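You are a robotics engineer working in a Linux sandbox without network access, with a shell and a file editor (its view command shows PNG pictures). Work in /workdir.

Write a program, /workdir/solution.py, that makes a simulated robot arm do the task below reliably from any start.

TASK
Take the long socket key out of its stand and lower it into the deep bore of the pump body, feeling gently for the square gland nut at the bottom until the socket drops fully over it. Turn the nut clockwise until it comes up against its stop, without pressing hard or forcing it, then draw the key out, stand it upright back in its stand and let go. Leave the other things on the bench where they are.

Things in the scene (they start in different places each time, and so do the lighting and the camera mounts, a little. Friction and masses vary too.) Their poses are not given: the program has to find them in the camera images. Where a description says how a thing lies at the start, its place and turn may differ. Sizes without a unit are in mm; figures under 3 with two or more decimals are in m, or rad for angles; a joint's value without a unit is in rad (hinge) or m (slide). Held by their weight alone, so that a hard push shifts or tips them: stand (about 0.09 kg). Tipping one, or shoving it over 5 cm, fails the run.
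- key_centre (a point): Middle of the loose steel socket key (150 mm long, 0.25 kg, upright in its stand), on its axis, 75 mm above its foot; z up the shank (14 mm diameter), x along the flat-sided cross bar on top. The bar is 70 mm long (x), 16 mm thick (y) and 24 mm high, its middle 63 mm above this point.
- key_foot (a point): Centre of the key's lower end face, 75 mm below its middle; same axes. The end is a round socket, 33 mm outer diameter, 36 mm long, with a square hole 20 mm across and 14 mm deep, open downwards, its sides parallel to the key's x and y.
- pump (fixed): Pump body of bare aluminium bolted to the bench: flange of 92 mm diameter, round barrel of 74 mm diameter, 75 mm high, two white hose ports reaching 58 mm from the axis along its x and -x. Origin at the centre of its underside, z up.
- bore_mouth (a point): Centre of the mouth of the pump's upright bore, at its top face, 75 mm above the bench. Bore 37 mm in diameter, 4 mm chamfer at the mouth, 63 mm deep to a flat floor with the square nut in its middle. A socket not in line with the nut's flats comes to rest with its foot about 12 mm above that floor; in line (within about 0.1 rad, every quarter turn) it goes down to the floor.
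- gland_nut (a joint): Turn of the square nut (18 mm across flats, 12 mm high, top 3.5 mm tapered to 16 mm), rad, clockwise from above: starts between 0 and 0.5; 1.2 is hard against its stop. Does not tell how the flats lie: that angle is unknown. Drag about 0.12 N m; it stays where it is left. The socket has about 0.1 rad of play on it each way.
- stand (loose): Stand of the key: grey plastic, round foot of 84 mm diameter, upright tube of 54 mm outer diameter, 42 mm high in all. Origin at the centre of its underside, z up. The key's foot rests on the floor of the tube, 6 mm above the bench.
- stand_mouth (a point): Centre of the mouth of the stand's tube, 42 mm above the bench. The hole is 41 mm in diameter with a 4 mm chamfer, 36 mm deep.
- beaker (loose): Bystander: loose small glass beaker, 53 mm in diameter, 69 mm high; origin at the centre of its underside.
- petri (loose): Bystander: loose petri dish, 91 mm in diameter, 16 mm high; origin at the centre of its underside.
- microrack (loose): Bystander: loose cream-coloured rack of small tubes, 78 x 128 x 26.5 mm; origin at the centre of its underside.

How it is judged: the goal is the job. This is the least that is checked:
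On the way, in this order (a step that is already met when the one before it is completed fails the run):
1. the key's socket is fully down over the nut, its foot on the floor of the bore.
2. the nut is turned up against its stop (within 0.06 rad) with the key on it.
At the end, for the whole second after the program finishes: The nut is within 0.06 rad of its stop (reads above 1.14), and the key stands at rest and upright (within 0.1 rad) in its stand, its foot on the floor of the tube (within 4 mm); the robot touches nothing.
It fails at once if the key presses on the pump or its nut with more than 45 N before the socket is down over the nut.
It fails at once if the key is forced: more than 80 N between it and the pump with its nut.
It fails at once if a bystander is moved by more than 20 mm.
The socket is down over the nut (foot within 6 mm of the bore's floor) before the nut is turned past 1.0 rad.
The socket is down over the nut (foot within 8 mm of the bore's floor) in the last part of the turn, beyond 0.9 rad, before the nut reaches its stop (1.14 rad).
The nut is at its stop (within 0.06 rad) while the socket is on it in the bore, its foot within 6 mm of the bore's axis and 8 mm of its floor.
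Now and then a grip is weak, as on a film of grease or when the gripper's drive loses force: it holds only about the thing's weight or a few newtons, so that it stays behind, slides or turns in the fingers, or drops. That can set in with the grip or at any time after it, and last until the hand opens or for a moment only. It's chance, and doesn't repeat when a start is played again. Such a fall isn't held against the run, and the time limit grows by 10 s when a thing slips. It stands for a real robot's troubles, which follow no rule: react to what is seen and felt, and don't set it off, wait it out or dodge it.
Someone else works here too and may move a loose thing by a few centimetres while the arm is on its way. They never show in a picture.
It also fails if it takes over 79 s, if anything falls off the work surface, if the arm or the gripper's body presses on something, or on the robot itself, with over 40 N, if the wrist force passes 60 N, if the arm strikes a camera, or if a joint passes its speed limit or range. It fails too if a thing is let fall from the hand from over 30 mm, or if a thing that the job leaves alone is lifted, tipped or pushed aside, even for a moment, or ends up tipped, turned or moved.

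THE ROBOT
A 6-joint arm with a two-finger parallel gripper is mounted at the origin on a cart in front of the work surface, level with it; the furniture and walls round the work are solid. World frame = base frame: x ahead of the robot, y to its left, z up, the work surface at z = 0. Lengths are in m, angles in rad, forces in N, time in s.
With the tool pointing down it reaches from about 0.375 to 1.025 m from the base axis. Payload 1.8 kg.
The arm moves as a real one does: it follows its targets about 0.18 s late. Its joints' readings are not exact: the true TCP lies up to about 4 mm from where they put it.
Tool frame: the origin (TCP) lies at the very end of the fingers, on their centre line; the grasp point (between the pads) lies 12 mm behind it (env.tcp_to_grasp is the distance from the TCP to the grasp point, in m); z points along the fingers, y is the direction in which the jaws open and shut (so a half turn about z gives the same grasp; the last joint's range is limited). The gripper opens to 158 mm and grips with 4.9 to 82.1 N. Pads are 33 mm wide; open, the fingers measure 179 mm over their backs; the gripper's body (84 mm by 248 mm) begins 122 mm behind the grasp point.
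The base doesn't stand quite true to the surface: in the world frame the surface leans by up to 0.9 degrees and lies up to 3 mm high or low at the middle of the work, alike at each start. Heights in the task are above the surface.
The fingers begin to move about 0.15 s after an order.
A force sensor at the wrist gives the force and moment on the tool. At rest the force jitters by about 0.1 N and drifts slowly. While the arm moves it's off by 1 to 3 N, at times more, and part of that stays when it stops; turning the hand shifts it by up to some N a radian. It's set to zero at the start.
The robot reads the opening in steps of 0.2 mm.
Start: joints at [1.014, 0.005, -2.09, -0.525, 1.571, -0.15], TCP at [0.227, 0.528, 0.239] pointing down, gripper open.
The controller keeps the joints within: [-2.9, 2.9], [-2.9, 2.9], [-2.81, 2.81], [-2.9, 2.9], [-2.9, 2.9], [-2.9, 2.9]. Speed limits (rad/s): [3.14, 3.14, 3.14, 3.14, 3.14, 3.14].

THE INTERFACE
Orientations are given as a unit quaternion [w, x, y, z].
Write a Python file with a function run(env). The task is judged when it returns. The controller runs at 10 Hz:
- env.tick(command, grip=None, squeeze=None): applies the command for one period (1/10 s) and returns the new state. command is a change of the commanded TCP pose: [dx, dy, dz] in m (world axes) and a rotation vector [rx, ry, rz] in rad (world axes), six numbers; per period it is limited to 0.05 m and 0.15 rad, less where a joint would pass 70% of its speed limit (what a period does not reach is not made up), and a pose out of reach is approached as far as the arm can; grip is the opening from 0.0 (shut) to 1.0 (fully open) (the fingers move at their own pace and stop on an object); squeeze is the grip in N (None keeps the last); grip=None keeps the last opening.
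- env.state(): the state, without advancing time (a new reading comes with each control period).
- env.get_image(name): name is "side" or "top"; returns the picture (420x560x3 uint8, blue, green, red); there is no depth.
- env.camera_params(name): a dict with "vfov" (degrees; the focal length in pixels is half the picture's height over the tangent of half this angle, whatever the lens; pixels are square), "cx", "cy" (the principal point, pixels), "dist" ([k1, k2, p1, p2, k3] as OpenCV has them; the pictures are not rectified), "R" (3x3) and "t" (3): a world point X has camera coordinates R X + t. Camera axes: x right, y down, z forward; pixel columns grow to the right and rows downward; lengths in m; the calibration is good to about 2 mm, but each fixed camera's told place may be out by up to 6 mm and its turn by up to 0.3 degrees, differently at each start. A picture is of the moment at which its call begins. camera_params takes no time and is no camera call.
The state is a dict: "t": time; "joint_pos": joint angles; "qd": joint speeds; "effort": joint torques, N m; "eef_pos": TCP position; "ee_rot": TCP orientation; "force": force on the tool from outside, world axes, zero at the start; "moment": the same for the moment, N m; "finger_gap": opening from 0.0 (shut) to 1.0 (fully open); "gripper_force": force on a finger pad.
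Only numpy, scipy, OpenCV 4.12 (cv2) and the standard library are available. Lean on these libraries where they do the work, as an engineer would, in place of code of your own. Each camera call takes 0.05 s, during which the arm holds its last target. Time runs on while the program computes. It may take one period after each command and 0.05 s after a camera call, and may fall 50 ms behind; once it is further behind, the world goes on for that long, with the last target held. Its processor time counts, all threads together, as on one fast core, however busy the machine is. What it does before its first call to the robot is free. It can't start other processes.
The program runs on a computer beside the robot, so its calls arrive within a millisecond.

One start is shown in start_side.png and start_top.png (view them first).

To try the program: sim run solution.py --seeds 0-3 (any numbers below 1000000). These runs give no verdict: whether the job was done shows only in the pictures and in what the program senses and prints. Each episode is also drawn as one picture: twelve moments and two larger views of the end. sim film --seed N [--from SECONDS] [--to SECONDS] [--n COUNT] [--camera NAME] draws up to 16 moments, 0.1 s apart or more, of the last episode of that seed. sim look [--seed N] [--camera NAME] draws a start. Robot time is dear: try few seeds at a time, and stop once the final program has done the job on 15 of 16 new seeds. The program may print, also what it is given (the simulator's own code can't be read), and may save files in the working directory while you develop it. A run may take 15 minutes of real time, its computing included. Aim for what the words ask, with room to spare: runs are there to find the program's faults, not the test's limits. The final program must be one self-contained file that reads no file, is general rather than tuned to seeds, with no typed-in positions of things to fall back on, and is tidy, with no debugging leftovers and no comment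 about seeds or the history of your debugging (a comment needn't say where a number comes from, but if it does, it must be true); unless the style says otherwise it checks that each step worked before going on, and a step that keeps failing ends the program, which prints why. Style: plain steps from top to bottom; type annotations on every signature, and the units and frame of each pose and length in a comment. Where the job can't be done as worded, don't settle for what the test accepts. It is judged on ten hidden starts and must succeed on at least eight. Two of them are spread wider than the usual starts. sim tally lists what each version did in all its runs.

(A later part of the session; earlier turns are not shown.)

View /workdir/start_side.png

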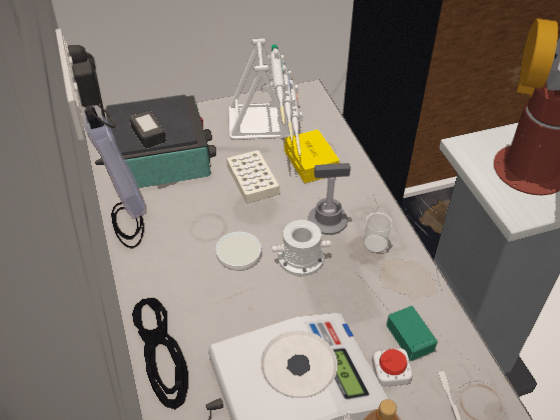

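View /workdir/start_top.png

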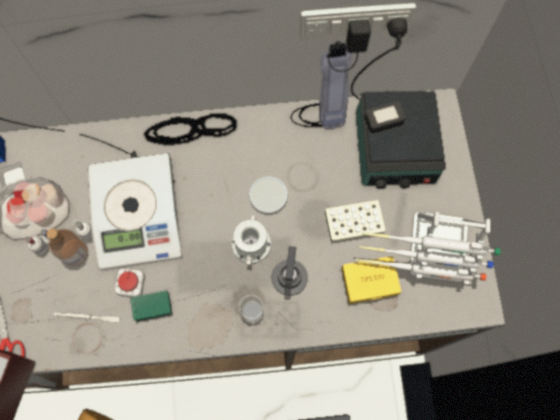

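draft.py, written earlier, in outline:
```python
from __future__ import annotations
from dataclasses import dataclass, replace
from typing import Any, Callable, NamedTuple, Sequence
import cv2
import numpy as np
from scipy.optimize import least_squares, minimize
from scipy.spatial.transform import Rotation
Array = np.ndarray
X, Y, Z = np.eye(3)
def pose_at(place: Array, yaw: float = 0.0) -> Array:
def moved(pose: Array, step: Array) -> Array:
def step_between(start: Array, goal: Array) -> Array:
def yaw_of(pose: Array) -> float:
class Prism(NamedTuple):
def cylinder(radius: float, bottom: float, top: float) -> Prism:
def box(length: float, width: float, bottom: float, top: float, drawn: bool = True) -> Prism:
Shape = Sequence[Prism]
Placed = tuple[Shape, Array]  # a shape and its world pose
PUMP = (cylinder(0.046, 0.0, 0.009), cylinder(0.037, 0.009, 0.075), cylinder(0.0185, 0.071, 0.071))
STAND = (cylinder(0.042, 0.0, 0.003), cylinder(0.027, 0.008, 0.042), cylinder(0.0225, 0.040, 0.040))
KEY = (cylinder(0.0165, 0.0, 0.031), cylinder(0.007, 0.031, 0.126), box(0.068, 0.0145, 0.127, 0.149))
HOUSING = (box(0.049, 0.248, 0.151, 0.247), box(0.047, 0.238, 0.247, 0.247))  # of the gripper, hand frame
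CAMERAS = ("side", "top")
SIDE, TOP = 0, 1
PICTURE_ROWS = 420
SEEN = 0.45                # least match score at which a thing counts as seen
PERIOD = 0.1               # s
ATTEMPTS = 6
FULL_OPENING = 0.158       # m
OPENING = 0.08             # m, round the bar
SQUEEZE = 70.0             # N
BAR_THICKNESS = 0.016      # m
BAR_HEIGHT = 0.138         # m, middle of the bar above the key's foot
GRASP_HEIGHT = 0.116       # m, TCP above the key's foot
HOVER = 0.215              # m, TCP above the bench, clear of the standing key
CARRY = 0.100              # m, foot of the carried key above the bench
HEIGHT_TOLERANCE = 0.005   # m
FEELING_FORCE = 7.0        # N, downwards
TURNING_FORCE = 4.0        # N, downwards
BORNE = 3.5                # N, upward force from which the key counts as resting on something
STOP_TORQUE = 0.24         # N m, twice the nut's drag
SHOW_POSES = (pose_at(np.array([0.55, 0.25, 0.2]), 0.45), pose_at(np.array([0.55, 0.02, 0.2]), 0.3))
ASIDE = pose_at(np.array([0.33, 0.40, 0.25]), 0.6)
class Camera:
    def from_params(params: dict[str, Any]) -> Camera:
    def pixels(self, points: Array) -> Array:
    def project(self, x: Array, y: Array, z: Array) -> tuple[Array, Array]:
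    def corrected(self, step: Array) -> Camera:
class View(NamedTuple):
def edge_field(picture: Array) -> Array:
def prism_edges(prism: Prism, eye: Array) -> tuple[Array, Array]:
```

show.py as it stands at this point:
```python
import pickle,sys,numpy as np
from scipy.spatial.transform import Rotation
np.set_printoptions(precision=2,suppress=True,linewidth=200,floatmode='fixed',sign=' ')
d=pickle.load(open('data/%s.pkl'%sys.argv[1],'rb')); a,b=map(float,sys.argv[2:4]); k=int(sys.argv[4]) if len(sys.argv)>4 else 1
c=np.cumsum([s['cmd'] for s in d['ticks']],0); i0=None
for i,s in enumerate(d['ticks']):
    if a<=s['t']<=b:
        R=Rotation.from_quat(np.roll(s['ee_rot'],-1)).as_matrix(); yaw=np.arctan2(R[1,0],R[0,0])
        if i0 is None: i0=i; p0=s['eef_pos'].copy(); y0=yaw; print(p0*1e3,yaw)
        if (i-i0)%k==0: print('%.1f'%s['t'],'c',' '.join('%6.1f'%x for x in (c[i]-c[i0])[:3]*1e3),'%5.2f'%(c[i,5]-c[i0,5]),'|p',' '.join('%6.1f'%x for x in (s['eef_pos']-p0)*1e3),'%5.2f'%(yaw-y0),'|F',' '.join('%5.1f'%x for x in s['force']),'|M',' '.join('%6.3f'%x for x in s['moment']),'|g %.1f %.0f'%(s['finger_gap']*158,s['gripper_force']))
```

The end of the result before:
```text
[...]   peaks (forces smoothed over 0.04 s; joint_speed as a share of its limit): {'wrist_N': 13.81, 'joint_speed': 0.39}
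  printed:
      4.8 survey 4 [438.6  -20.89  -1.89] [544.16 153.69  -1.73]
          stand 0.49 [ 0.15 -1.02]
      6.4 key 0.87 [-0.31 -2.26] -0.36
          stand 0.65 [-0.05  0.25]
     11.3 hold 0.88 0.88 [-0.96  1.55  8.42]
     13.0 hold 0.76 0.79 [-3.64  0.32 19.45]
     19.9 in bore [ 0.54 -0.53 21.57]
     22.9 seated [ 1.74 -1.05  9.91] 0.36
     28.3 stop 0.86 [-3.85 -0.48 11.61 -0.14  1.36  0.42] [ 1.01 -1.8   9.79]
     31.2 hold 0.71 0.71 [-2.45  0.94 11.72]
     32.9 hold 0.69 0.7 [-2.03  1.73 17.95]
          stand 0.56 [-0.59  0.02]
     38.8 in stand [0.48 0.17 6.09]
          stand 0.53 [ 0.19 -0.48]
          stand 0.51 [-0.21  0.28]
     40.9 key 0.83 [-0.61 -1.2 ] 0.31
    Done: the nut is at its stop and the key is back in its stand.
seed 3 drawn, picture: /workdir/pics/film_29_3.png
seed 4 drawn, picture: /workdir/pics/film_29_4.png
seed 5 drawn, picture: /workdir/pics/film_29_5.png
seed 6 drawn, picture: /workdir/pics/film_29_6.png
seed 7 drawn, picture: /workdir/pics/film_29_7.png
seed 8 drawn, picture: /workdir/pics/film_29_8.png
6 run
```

```bash
cd /workdir; cat > replay.py <<'E'
import pickle,sys,numpy as np,cv2
import draft as D
from draft import *
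class Env:
    def __init__(s,name):
        s.d=pickle.load(open('data/%s.pkl'%name,'rb')); s.i=0; s.j=0; s.st=s.d['imgs'][0][1]
    def state(s): return s.st
    def camera_params(s,n): return s.d['p'][n]
    def tick(s,c,grip=None,squeeze=None): s.st=s.d['ticks'][s.i]; s.i+=1; return s.st
    def get_image(s,n): s.j+=1; s.im=s.d['imgs'][s.j-1][2]; return s.im
    def seek(s,robot,t,n='side'):
        s.j=min((j for j,x in enumerate(s.d['imgs']) if x[0]==n and j%2==0),key=lambda j:abs(s.d['imgs'][j][1]['t']-t)); s.st=robot.state=s.d['imgs'][s.j][1]
def draw(im,view,things,c,others=(),S=5,W=60):
    uv=view.camera.pixels(c[None])[0]; x0,y0=int(uv[0])-W,int(uv[1])-W
    big=cv2.resize(cv2.copyMakeBorder(im,200,200,200,200,0)[y0+200:y0+200+2*W,x0+200:x0+200+2*W],None,fx=S,fy=S,interpolation=cv2.INTER_CUBIC)
    for th in things:
        o=Outline(view,th,[t for t in things if t is not th]+list(others))
        for p in view.camera.pixels(o.local@th[1][:3,:3].T+th[1][:3,3]): cv2.circle(big,tuple(np.round((p-[x0,y0]+.5)*S-.5).astype(int).tolist()),1,(0,255,0),-1)
    return big
E
cat > t8.py <<'E'
from replay import *
T=[]
for name,t,w in (('b_6',12.9,0),('b_8',13,0),('b_4',35.7,0),('b_8',6.4,1),('b_8',32.9,0),('b_4',55.6,0)):
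    e=Env(name); r=Robot(e); job=survey(r); e.seek(r,t); v=r.look(0)
    key=r.hand@pose_at(-GRASP_HEIGHT*Z)
    T.append(draw(e.im,v,[job.pump.placed,job.stand.placed,r.body]+([] if w else [(KEY,key)]),key[:3,3]+[0,0,.0 if w else .02],S=5,W=66))
cv2.imwrite('z.png',np.vstack([np.hstack(T[:3]),np.hstack(T[3:])]))
E
python3 t8.py; python3 show.py b_7 7.9 10.6; python3 show.py b_4 49 55.6 3
```

View /workdir/z.png

```text
  4.7 survey 4 [533.8  -29.78  -3.35] [589.94 100.86  -3.16]
  4.8 survey 4 [438.6  -20.89  -1.89] [544.16 153.69  -1.73]
  4.7 survey 4 [617.73 -28.14  -1.14] [547.35 177.89   0.02]
  4.8 survey 4 [438.6  -20.89  -1.89] [544.16 153.69  -1.73]
  4.8 survey 4 [438.6  -20.89  -1.89] [544.16 153.69  -1.73]
  4.7 survey 4 [617.73 -28.14  -1.14] [547.35 177.89   0.02]
[ 542.88  109.55  121.59] -0.010575906372334437
8.0 c    0.0    0.0    0.0  0.00 |p    0.0    0.0    0.0  0.00 |F  -0.2  -0.4  -0.1 |M -0.061  0.022  0.002 |g 73.5 0
8.1 c    0.0    0.0    0.0  0.00 |p   -0.1   -0.1   -0.2 -0.00 |F  -0.1  -0.4  -0.0 |M -0.054  0.013 -0.006 |g 47.5 0
8.2 c    0.0    0.0    0.0  0.00 |p   -0.2   -0.1   -0.3 -0.00 |F  -0.3  -2.6   0.1 |M  0.027  0.080 -0.030 |g 17.9 2
8.2 c    0.0    0.0    0.0  0.00 |p   -0.2   -0.1   -0.4 -0.00 |F  -0.2  -0.8  -0.1 |M -0.037  0.024 -0.007 |g 15.7 70
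8.3 c    0.0    0.0    0.0  0.00 |p   -0.2   -0.1   -0.4 -0.00 |F   0.0  -0.7  -0.1 |M -0.055  0.043 -0.007 |g 15.7 70
8.4 c    0.0    0.0    0.0  0.00 |p   -0.2   -0.1   -0.4 -0.00 |F  -0.2  -0.6   0.2 |M -0.068  0.046  0.008 |g 15.7 70
8.6 c    0.0    0.0    0.0  0.00 |p   -0.2   -0.1   -0.4 -0.00 |F  -0.1  -0.6   0.3 |M -0.068  0.058  0.001 |g 15.7 70
8.7 c    0.0    0.0    0.4  0.00 |p   -0.2   -0.1   -0.4 -0.00 |F  -0.3  -0.6   0.3 |M -0.056  0.071 -0.003 |g 15.7 70
8.8 c    0.0    0.0    1.2  0.00 |p   -0.2   -0.1   -0.4 -0.00 |F  -0.2  -0.6   0.3 |M -0.059  0.065 -0.015 |g 15.7 70
8.8 c    0.0    0.0    2.4  0.00 |p   -0.2   -0.1   -0.4 -0.00 |F  -0.2  -0.6   0.4 |M -0.050  0.066 -0.004 |g 15.7 70
8.9 c    0.0    0.0    4.0  0.00 |p   -0.2   -0.1   -0.4 -0.00 |F  -0.3  -0.7   0.3 |M -0.052  0.058 -0.009 |g 15.7 70
9.1 c    0.0    0.0    6.0  0.00 |p   -1.1   -0.2   -0.3 -0.00 |F   0.6  -0.5  -1.8 |M -0.059 -0.132 -0.003 |g 15.7 70
9.2 c    0.0    0.0    8.4  0.00 |p   -3.4   -0.1    0.2 -0.00 |F   0.0  -0.4  -3.2 |M -0.018  0.035  0.006 |g 15.7 70
9.2 c    0.0    0.0   11.2  0.00 |p   -3.3   -0.2    2.9 -0.00 |F  -0.4  -0.4  -3.3 |M -0.051  0.013 -0.002 |g 15.7 70
9.3 c    0.0    0.0   14.4  0.00 |p   -1.8   -0.2    7.1 -0.00 |F   0.1  -0.6  -2.6 |M -0.060 -0.022 -0.004 |g 15.7 70
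9.4 c    0.0    0.0   18.0  0.00 |p   -1.0   -0.1   10.9 -0.00 |F  -0.6  -0.4  -2.5 |M -0.025 -0.014  0.003 |g 15.7 70
9.6 c    0.0    0.0   22.0  0.00 |p   -0.8   -0.1   14.5 -0.00 |F   0.1  -0.0  -2.5 |M -0.045 -0.005  0.009 |g 15.7 70
9.7 c    0.0    0.0   26.4  0.00 |p   -0.6   -0.1   18.4 -0.00 |F  -0.2  -0.4  -2.4 |M -0.053 -0.004 -0.003 |g 15.7 70
9.8 c    0.0    0.0   31.2  0.00 |p   -0.5   -0.1   22.7 -0.00 |F  -0.0  -0.4  -2.8 |M -0.040  0.008  0.012 |g 15.7 70
9.8 c    0.0    0.0   36.2  0.00 |p   -0.4   -0.1   27.2 -0.00 |F   0.3  -0.4  -2.6 |M -0.059  0.001 -0.001 |g 15.7 70
9.9 c    0.0    0.0   40.5  0.00 |p   -0.4    0.0   32.1 -0.00 |F   0.1  -0.7  -2.2 |M -0.032  0.006 -0.000 |g 15.7 70
10.1 c    0.0    0.0   51.1  0.00 |p   -0.4    0.0   36.8 -0.00 |F   0.3  -0.3  -3.0 |M -0.031 -0.053 -0.009 |g 15.7 70
10.2 c    0.0    0.0   65.0  0.00 |p   -1.3   -0.0   43.2 -0.00 |F  -0.5  -0.8  -4.0 |M -0.058  0.030 -0.005 |g 15.7 70
10.2 c    0.0    0.0   78.8  0.00 |p   -0.8   -0.1   54.7 -0.00 |F  -0.1  -0.2  -3.2 |M -0.067 -0.001 -0.001 |g 15.7 70
10.3 c    0.0    0.0   89.5  0.00 |p   -0.1    0.1   68.3 -0.00 |F  -0.7  -0.2  -3.3 |M -0.045  0.012 -0.006 |g 15.7 70
10.4 c    0.0    0.0   93.8  0.00 |p    0.3    0.1   80.9 -0.00 |F   0.3  -0.6  -1.8 |M -0.052  0.022 -0.000 |g 15.7 70
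10.6 c    0.0    0.0   93.8  0.00 |p    0.7    0.1   89.6 -0.00 |F  -0.1  -0.8  -0.7 |M -0.054 -0.005 -0.007 |g 15.7 70
[ 330.61  394.68  250.43] 0.6003520118618056
49.0 c    0.0    0.0    0.0  0.00 |p    0.0    0.0    0.0  0.00 |F   0.5   0.4  -0.3 |M  0.011  0.036  0.001 |g 80.0 0
49.7 c    7.4  -10.8   -0.9 -0.00 |p   -0.9    4.6   -0.9 -0.00 |F   0.2   0.2  -0.4 |M -0.026  0.002 -0.010 |g 80.0 0
50.0 c   41.6  -60.7   -5.3 -0.01 |p   17.7  -22.7   -4.2 -0.00 |F  -0.9   0.1   0.4 |M -0.015  0.032 -0.004 |g 80.0 0
50.3 c   94.4 -137.8  -12.1 -0.03 |p   60.0  -85.0   -9.9 -0.02 |F  -1.1   0.9   0.3 |M  0.001  0.017  0.004 |g 80.0 0
50.6 c  155.6 -227.2  -19.9 -0.05 |p  116.5 -167.7  -15.4 -0.04 |F   0.4   0.2   0.2 |M -0.028 -0.020  0.001 |g 80.0 0
50.9 c  215.2 -314.2  -27.5 -0.07 |p  175.8 -256.5  -25.3 -0.06 |F   0.4   0.2  -0.2 |M -0.052 -0.012 -0.001 |g 80.0 0
51.2 c  262.9 -383.9  -33.6 -0.08 |p  231.0 -337.1  -32.8 -0.07 |F   1.0   0.3  -0.6 |M -0.072 -0.052 -0.005 |g 80.0 0
51.5 c  288.6 -421.4  -36.9 -0.09 |p  271.7 -395.4  -37.7 -0.09 |F   0.8   0.0  -0.5 |M -0.104 -0.065 -0.002 |g 80.0 0
51.8 c  290.5 -424.2  -51.8 -0.09 |p  288.5 -417.4  -39.8 -0.09 |F   0.0  -0.1   0.6 |M -0.071  0.001  0.011 |g 80.0 0
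52.1 c  290.5 -424.2  -96.5 -0.09 |p  291.1 -419.0  -70.3 -0.09 |F   0.6   0.3  -0.2 |M -0.025  0.032  0.009 |g 80.0 0
52.4 c  290.5 -424.2 -111.1 -0.09 |p  290.0 -419.0 -106.9 -0.09 |F   0.2  -0.1  -1.3 |M -0.034  0.005 -0.007 |g 80.0 0
52.7 c  290.5 -424.2 -111.1 -0.09 |p  290.3 -419.3 -110.8 -0.09 |F   0.1  -0.0  -0.4 |M -0.032  0.005  0.007 |g 80.0 0
53.0 c  290.5 -424.2 -111.1 -0.09 |p  289.6 -419.4 -111.6 -0.09 |F   2.6   0.8  -2.7 |M -0.286 -0.821 -0.048 |g 17.9 2
53.3 c  290.5 -424.2 -111.1 -0.09 |p  289.6 -419.6 -111.6 -0.09 |F  -0.1  -0.1   0.8 |M -0.097  0.131 -0.003 |g 15.7 70
53.6 c  290.5 -424.2 -109.9 -0.09 |p  289.7 -419.7 -111.6 -0.09 |F   0.4  -0.3   0.3 |M -0.151 -0.055  0.006 |g 15.9 29
53.9 c  290.5 -424.2 -105.1 -0.09 |p  289.4 -419.7 -111.6 -0.09 |F   1.2  -0.3  -0.0 |M -0.210 -0.283  0.012 |g 15.9 24
54.2 c  290.6 -424.2  -96.7 -0.09 |p  287.1 -420.2 -105.3 -0.09 |F   0.6  -1.9  -3.4 |M -0.614 -0.136  0.005 |g 15.7 70
54.5 c  290.6 -424.3  -84.7 -0.09 |p  288.1 -420.3  -93.8 -0.09 |F  -0.6  -2.0  -4.1 |M -0.866  0.311  0.005 |g 15.7 70
54.8 c  290.5 -424.4  -69.9 -0.09 |p  288.6 -420.3  -79.9 -0.09 |F  -2.1  -2.5  -4.2 |M -1.153  0.660 -0.003 |g 15.7 70
55.1 c  290.4 -424.6  -56.1 -0.09 |p  289.5 -420.1  -64.1 -0.09 |F  -0.6  -3.0  -4.0 |M -1.294  0.434 -0.003 |g 15.7 70
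55.4 c  290.4 -424.6  -35.2 -0.09 |p  290.0 -417.6  -45.6 -0.09 |F  -0.3  -0.9  -3.1 |M -0.144  0.025 -0.002 |g 15.7 70
```

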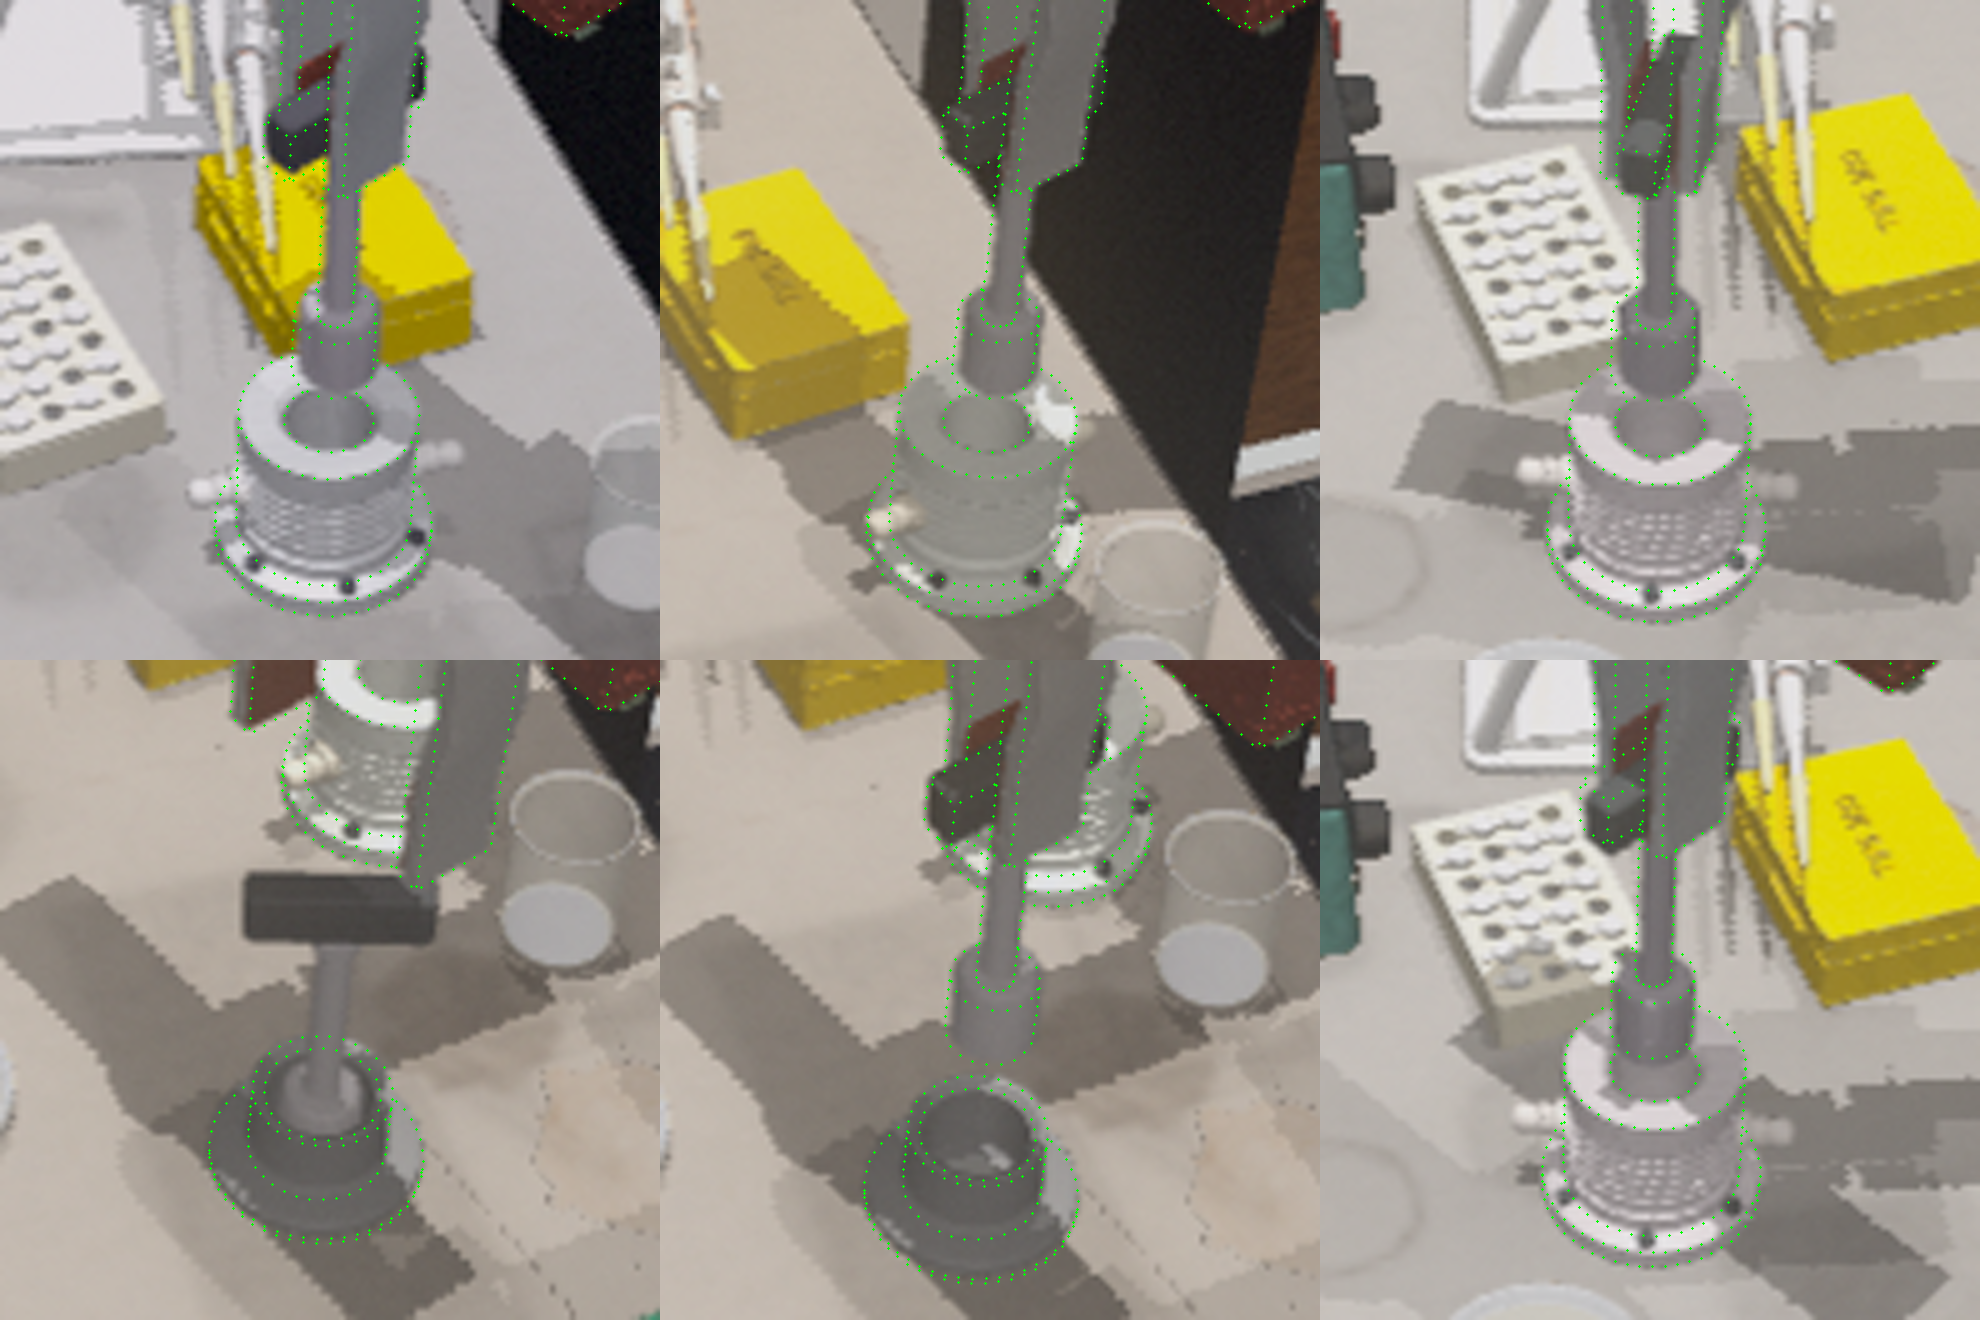

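```bash
cd /workdir; cat > scan.py <<'E'
import pickle,sys,glob,numpy as np
for f in sorted(glob.glob('data/%s_*.pkl'%sys.argv[1])):
    d=pickle.load(open(f,'rb')); closed=0; out=[]; g=1
    for s in d['ticks']:
        if s['grip'] is not None: g=s['grip']
        closed=closed+1 if g==0 else 0
        if closed>5 and (abs(s['gripper_force']-70)>4 or abs(s['finger_gap']*158-15.7)>.5): out.append('%.1f:%.0fN/%.1f'%(s['t'],s['gripper_force'],s['finger_gap']*158))
    print(f,' '.join(out[:40]))
E
python3 scan.py a; python3 scan.py b; python3 show.py b_4 53 54.4; python3 show.py b_6 27 30
```

```text
data/a_0.pkl 
data/a_1.pkl 
data/a_2.pkl 
data/b_3.pkl 
data/b_4.pkl 53.6:29N/15.9 53.7:24N/15.9 53.8:24N/15.9 53.9:24N/15.9 54.0:24N/15.9 54.1:24N/15.9
data/b_5.pkl 
data/b_6.pkl 27.9:58N/15.7 27.9:57N/15.7 28.1:57N/15.7 28.1:57N/15.7 28.2:57N/15.7 28.4:57N/15.7 28.4:57N/15.7 28.6:57N/15.7 28.6:57N/15.7 28.8:57N/15.7 28.9:57N/15.7 28.9:57N/15.5 29.1:57N/15.5 29.1:57N/15.5 29.2:57N/15.2 29.4:57N/15.2 29.4:57N/15.2 29.6:57N/15.0 29.6:57N/15.0 29.8:57N/15.0 29.9:57N/15.0 29.9:57N/15.0
data/b_7.pkl 13.8:21N/15.9
data/b_8.pkl 
[620.22 -24.93 138.82] 0.5086571507505732
53.1 c    0.0    0.0    0.0  0.00 |p    0.0    0.0    0.0  0.00 |F  -0.0  -0.2   0.4 |M -0.116  0.084 -0.003 |g 15.7 70
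53.2 c    0.0    0.0    0.0  0.00 |p    0.0   -0.0   -0.0 -0.00 |F  -0.1  -0.2   0.7 |M -0.097  0.116  0.003 |g 15.7 70
53.3 c    0.0    0.0    0.0  0.00 |p    0.0   -0.0   -0.0 -0.00 |F  -0.1  -0.1   0.8 |M -0.097  0.131 -0.003 |g 15.7 70
53.4 c    0.0    0.0    0.0  0.00 |p    0.0   -0.0   -0.0  0.00 |F  -0.4  -0.2   0.9 |M -0.105  0.135  0.004 |g 15.7 70
53.5 c    0.0    0.0    0.4  0.00 |p    0.0   -0.0   -0.0 -0.00 |F  -0.2  -0.0   1.1 |M -0.099  0.146  0.001 |g 15.7 70
53.6 c    0.0    0.0    1.2  0.00 |p    0.1   -0.1   -0.0 -0.00 |F   0.4  -0.3   0.3 |M -0.151 -0.055  0.006 |g 15.9 29
53.7 c    0.0    0.0    2.4  0.00 |p    0.1   -0.1   -0.0  0.00 |F   0.4  -0.2   0.2 |M -0.179 -0.070  0.005 |g 15.9 24
53.8 c    0.0    0.0    4.0  0.00 |p    0.1   -0.1   -0.0  0.00 |F   0.3  -0.3   0.0 |M -0.173 -0.087 -0.001 |g 15.9 24
53.9 c    0.0    0.0    6.0  0.00 |p   -0.3   -0.1   -0.0 -0.00 |F   1.2  -0.3  -0.0 |M -0.210 -0.283  0.012 |g 15.9 24
54.0 c    0.0    0.0    8.4  0.00 |p   -2.5   -0.1    0.3 -0.00 |F   1.3  -1.1  -2.8 |M -0.477 -0.273 -0.009 |g 15.9 24
54.1 c    0.0   -0.0   11.2  0.00 |p   -3.7   -0.4    2.0 -0.00 |F   0.8  -1.7  -3.6 |M -0.681 -0.323 -0.003 |g 15.9 24
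54.2 c    0.0   -0.0   14.4  0.00 |p   -2.5   -0.6    6.3 -0.00 |F   0.6  -1.9  -3.4 |M -0.614 -0.136  0.005 |g 15.7 70
54.3 c    0.0   -0.0   18.0  0.00 |p   -2.2   -0.6    9.8 -0.00 |F   0.4  -1.3  -4.2 |M -0.650  0.010 -0.004 |g 15.7 70
54.4 c    0.0   -0.0   22.0  0.00 |p   -1.7   -0.6   13.8 -0.00 |F  -0.6  -1.9  -3.8 |M -0.748  0.233  0.000 |g 15.7 70
[534.29 -33.88 126.50] 0.7232969432014359
27.1 c    0.0    0.0    0.0  0.00 |p    0.0    0.0    0.0  0.00 |F   0.1  -0.3  -0.4 |M -0.058  0.016 -0.011 |g 80.0 0
27.1 c    0.0    0.0    0.0  0.00 |p    0.1   -0.3   -0.7 -0.00 |F   0.2  -0.3  -0.1 |M -0.062 -0.001  0.002 |g 80.0 0
27.2 c    0.0    0.0    0.0  0.00 |p   -0.1   -0.2   -1.0 -0.00 |F  -0.0  -0.3   0.2 |M -0.053  0.003  0.008 |g 80.0 0
27.4 c    0.0    0.0    0.0  0.00 |p   -0.5   -0.2   -1.4 -0.00 |F   0.0  -0.6   0.1 |M -0.043  0.017  0.001 |g 73.5 0
27.4 c    0.0    0.0    0.0  0.00 |p   -0.8   -0.2   -1.7 -0.00 |F   0.0  -0.3   0.0 |M -0.046  0.008  0.020 |g 47.5 0
27.6 c    0.0    0.0    0.0  0.00 |p   -1.0    0.1   -1.9 -0.00 |F  -0.1   1.0  -0.5 |M  0.120  0.017  0.009 |g 17.9 0
27.6 c    0.0    0.0    0.0  0.00 |p   -1.1    0.8   -2.0 -0.00 |F  -2.2   1.6   3.7 |M  0.654  0.939 -0.019 |g 15.7 70
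27.8 c    0.0    0.0    0.0  0.00 |p   -1.1    0.8   -2.0 -0.00 |F  -2.5   1.9   3.5 |M  0.687  0.870 -0.030 |g 15.7 70
27.9 c    0.0    0.0    0.0  0.00 |p   -1.4    1.1   -2.4 -0.00 |F  -2.7   2.3   1.9 |M  0.981  0.889 -0.023 |g 15.7 58
27.9 c    0.0    0.0    0.0  0.00 |p   -1.4    1.0   -2.4 -0.00 |F  -2.7   2.6   3.3 |M  1.087  1.011 -0.021 |g 15.7 57
28.1 c    0.0    0.0   -0.6  0.00 |p   -1.5    0.8   -2.5  0.00 |F  -3.0   2.9   3.6 |M  1.107  1.085 -0.028 |g 15.7 57
28.1 c    0.0    0.0   -1.2  0.00 |p   -1.5    0.6   -2.8  0.00 |F  -3.0   2.9   4.0 |M  1.146  1.106 -0.022 |g 15.7 57
28.2 c    0.0    0.0   -1.8  0.00 |p   -1.6    0.6   -3.3  0.00 |F  -3.1   3.1   3.9 |M  1.204  1.147 -0.034 |g 15.7 57
28.4 c    0.0    0.0   -2.4  0.00 |p   -1.6    0.5   -3.9  0.00 |F  -2.9   3.3   4.0 |M  1.258  1.199 -0.018 |g 15.7 57
28.4 c    0.0    0.0   -3.0  0.00 |p   -1.5    0.6   -4.5  0.00 |F  -3.2   3.6   3.8 |M  1.329  1.259 -0.020 |g 15.7 57
28.6 c    0.0    0.0   -3.6  0.00 |p   -1.5    0.6   -5.1  0.00 |F  -3.4   3.6   3.8 |M  1.385  1.301 -0.021 |g 15.7 57
28.6 c   -0.0    0.0   -4.2  0.00 |p   -1.4    0.6   -5.6  0.00 |F  -3.6   3.6   3.7 |M  1.416  1.320 -0.018 |g 15.7 57
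28.8 c   -0.0    0.0   -4.8  0.00 |p   -1.5    0.6   -6.3  0.00 |F  -3.4   3.6   3.6 |M  1.412  1.325 -0.027 |g 15.7 57
28.9 c   -0.0    0.0   -5.4  0.00 |p   -1.5    0.6   -6.9  0.00 |F  -3.4   3.5   3.9 |M  1.437  1.340 -0.019 |g 15.7 57
28.9 c   -0.0    0.0   -6.0  0.00 |p   -1.5    0.7   -7.5  0.00 |F  -3.7   3.9   3.7 |M  1.454  1.353 -0.020 |g 15.5 57
29.1 c   -0.0    0.0   -6.6  0.00 |p   -1.5    0.7   -8.1  0.00 |F  -3.7   3.6   3.7 |M  1.481  1.366 -0.020 |g 15.5 57
29.1 c   -0.0    0.0   -7.2  0.00 |p   -1.7    0.8   -8.9  0.00 |F  -3.6   3.6   2.9 |M  1.489  1.342 -0.020 |g 15.5 57
29.2 c   -0.0    0.1   -7.8  0.00 |p   -1.8    0.8   -9.6  0.00 |F  -3.6   3.5   3.4 |M  1.493  1.350 -0.017 |g 15.2 57
29.4 c   -0.0    0.1   -8.4  0.00 |p   -1.8    0.9  -10.2  0.00 |F  -3.6   4.1   3.2 |M  1.533  1.393 -0.025 |g 15.2 57
29.4 c   -0.1    0.1   -9.0  0.00 |p   -1.9    0.9  -10.8  0.00 |F  -3.6   4.1   3.6 |M  1.536  1.402 -0.022 |g 15.2 57
29.6 c   -0.1    0.1   -9.6  0.00 |p   -1.9    0.9  -11.4  0.00 |F  -3.6   4.1   3.4 |M  1.537  1.396 -0.029 |g 15.0 57
29.6 c   -0.1    0.2  -10.2  0.00 |p   -2.4    0.8  -12.5  0.00 |F  -3.4   3.6   2.2 |M  1.426  1.343 -0.033 |g 15.0 57
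29.8 c   -0.1    0.2  -10.8  0.00 |p   -1.9    0.9  -12.6  0.00 |F  -3.5   3.9   3.8 |M  1.574  1.458 -0.020 |g 15.0 57
29.9 c   -0.1    0.2  -11.4  0.00 |p   -2.0    0.9  -13.3  0.00 |F  -3.7   3.8   3.5 |M  1.527  1.409 -0.025 |g 15.0 57
29.9 c   -1.3    0.7  -11.4  0.00 |p   -1.9    0.9  -13.8  0.00 |F  -3.5   4.3   3.3 |M  1.503  1.360 -0.029 |g 15.0 57
```

```bash
cd /workdir; cat > t9.py <<'E'
from replay import *
D.dbg=lambda *a:None
runs={'a_0':(12.5,35.0,12.3),'a_1':(12.7,33.8,12.7),'a_2':(13.1,30.8,9.3),'b_3':(12.9,32.5,12.0),'b_4':(12.8,12.8,9.9),'b_5':(12.4,30.4,11.3),'b_6':(12.9,12.9,10.0),'b_7':(12.2,12.2,11.7),'b_8':(13,32.9,9.8)}
A=[];B=[]
for name,(t1,t2,fl) in runs.items():
    e=Env(name); r=Robot(e); job=survey(r); out=''
    d=(job.pump.pose-job.stand.pose)[:3,3]*1e3
    g=[s for s in e.d['ticks'] if s['gripper_force']>60][2]; hz=job.stand.at(.006)[2]-g['eef_pos'][2]
    for t in (t1,t2):
        e.seek(r,t); v=r.look(0); c=v.camera; key=r.hand@pose_at(hz*Z)
        for shp,p,o in ((HOUSING,r.hand,[]),([KEY[0],KEY[1]._replace(top=.11)],key,[r.body]),([f._replace(top=.04) for f in r.body[0][2:]],r.hand,[(KEY,key)])):
            f=refine([v],shp,p,c.rotation[:2],others=o); B.append(c.rotation[:2]@(f.pose-p)[:3,3]*1e3); out+=' %s'%B[-1].round(1)
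        out+=' |'
    print(name,d,'true dz %.1f'%(d[2]+fl-12),out); A.append([d[0],d[1],d[2],d[2]+fl-12])
A=np.array(A); print(np.array(B).reshape(-1,3,2).mean(0),np.array(B).reshape(-1,3,2).std(0))
for k in (2,3):
    s=np.linalg.lstsq(np.c_[A[:,:2],np.ones(len(A))],A[:,k],rcond=None); print(s[0].tolist(),np.sqrt(s[1]/6))
E
python3 t9.py
```

```text
a_0 [  2.35 132.53   1.7 ] true dz 2.0  [-0.  -0.1] [0.7 2. ] [0.5 0.8] | [0.2 0.3] [0.2 1.5] [ 1.7 -0.1] |
a_1 [-62.66 142.64   1.66] true dz 2.4  [-0.2 -0.2] [0.4 0.1] [-1.  1.] | [ 0.3 -0.1] [ 0.7 -0. ] [ 1.9 -0.1] |
a_2 [ 160.86 -105.48    0.94] true dz -1.8  [-0.3  0.4] [ 0.2 -2.3] [-1.3  1.8] | [0.1 0.3] [ 0.9 -2.3] [0.7 0. ] |
b_3 [148.54 179.99   2.63] true dz 2.6  [-0.1 -0.3] [ 0.1 -0.7] [-1.  -0.2] | [ 0.9 -0.1] [ 1.3 -1.2] [ 0.5 -0.4] |
b_4 [  70.38 -206.04   -1.15] true dz -3.3  [0.2 0.7] [ 1.3 -1.4] [ 2.7 -0.9] | [0.2 0.7] [ 1.3 -1.4] [ 2.7 -0.9] |
b_5 [113.6   54.36   1.81] true dz 1.1  [ 0.1 -0.2] [ 0.8 -2.4] [ 0.6 -1.5] | [-0.3 -0.1] [ 0.9 -1.5] [1.3 2. ] |
b_6 [ -56.14 -130.64   -0.19] true dz -2.2  [ 0.7 -0. ] [ 2.1 -4.4] [0.4 2. ] | [ 0.7 -0. ] [ 2.1 -4.4] [0.4 2. ] |
b_7 [-130.19    8.81    0.76] true dz 0.5  [-0.1  0.3] [ 0.8 -0. ] [-0.7  3.7] | [-0.1  0.3] [ 0.8 -0. ] [-0.7  3.7] |
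b_8 [-105.55 -174.58   -0.16] true dz -2.4  [0.4 0.4] [ 2.1 -1.5] [1.3 1. ] | [-0.3 -0.3] [ 1.2 -2. ] [0. 2.] |
[[ 0.14  0.1 ]
 [ 1.   -1.23]
 [ 0.54  0.89]] [[0.35 0.3 ]
 [0.61 1.66]
 [1.18 1.48]]
[0.0023290118832188476, 0.007350086423563816, 0.9329431583014006] [0.41]
[-0.001076630989624313, 0.015585729646557796, 0.07642165278855888] [0.21]
```

```bash
cd /workdir; cat > t10.py <<'E'
from replay import *
import inspect
D.dbg=lambda *a:None
runs={'a_0':(6.1,35.0),'a_1':(6,33.8),'a_2':(6.4,30.8),'b_3':(6.3,32.6,38.4),'b_4':(6.3,75.7),'b_5':(6.2,30.5),'b_6':(6.1,49.7),'b_7':(6.1,34.1),'b_8':(6.4,8,33,38.8)}
S=[]
for name,ts in runs.items():
    e=Env(name); r=Robot(e); job=survey(r)
    for t in ts:
        e.seek(r,t); im=(e.get_image(0).astype(np.float32)+e.get_image(0))/2
        S.append((im,r.cameras[0],job,[r.body,job.pump.placed]+([(KEY,r.hand@pose_at(-.116*Z))] if r.gap<.02 else [])))
src=inspect.getsource(edge_field)
for fl,sg in ((.015,2),(.008,2),(.004,2),(.002,2),(.004,1.5)):
    exec(src.replace('0.015',str(fl)).replace('2.0)',str(sg)+')')); R=[]
    for im,c,job,oth in S:
        v=View(c,edge_field(im)); g=grid(X,Y,.12,.002); s=Outline(v,job.stand.placed,oth).match(job.stand.pose,g); n=np.linalg.norm(g,axis=1)
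        R.append((s[n<.004].max(),s[n>.012].max()))
    R=np.array(R); print(fl,sg,'min ratio %.2f mean %.2f'%((R[:,0]/R[:,1]).min(),(R[:,0]/R[:,1]).mean()),'true min %.2f false max %.2f'%(R[:,0].min(),R[:,1].max())); print(R.T)
E
python3 t10.py
```

```text
0.015 2 min ratio 1.53 mean 2.10 true min 0.46 false max 0.50
[[0.72 0.77 0.79 0.88 0.69 0.79 0.63 0.6  0.67 0.82 0.86 0.76 0.85 0.83 0.87 0.78 0.83 0.46 0.6  0.52 0.51]
 [0.46 0.45 0.44 0.42 0.24 0.27 0.37 0.37 0.34 0.35 0.35 0.5  0.49 0.28 0.33 0.36 0.42 0.26 0.27 0.28 0.23]]
0.008 2 min ratio 1.54 mean 2.13 true min 0.53 false max 0.53
[[0.79 0.85 0.87 0.98 0.76 0.87 0.74 0.7  0.78 0.91 0.96 0.83 0.92 0.9  0.96 0.89 0.94 0.53 0.68 0.6  0.6 ]
 [0.51 0.5  0.48 0.47 0.27 0.29 0.4  0.4  0.38 0.4  0.4  0.53 0.51 0.3  0.35 0.4  0.48 0.3  0.3  0.31 0.26]]
0.004 2 min ratio 1.53 mean 2.15 true min 0.58 false max 0.55
[[0.84 0.9  0.93 1.04 0.81 0.93 0.83 0.78 0.87 0.97 1.03 0.87 0.97 0.96 1.01 0.98 1.02 0.58 0.75 0.67 0.66]
 [0.55 0.54 0.52 0.51 0.29 0.31 0.42 0.42 0.4  0.43 0.43 0.55 0.53 0.32 0.37 0.42 0.52 0.32 0.32 0.33 0.3 ]]
0.002 2 min ratio 1.52 mean 2.16 true min 0.61 false max 0.57
[[0.86 0.93 0.97 1.08 0.84 0.96 0.88 0.83 0.92 1.01 1.07 0.89 0.99 0.98 1.04 1.02 1.06 0.61 0.78 0.71 0.7 ]
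 [0.57 0.56 0.54 0.53 0.31 0.32 0.43 0.43 0.41 0.45 0.45 0.56 0.55 0.33 0.39 0.44 0.55 0.34 0.33 0.35 0.32]]
0.004 1.5 min ratio 1.57 mean 2.19 true min 0.53 false max 0.48
[[0.75 0.82 0.82 0.93 0.74 0.85 0.75 0.71 0.8  0.88 0.92 0.81 0.9  0.86 0.92 0.88 0.91 0.53 0.68 0.62 0.61]
 [0.48 0.47 0.46 0.46 0.25 0.29 0.39 0.39 0.36 0.39 0.38 0.47 0.46 0.28 0.32 0.38 0.48 0.3  0.29 0.29 0.27]]
```

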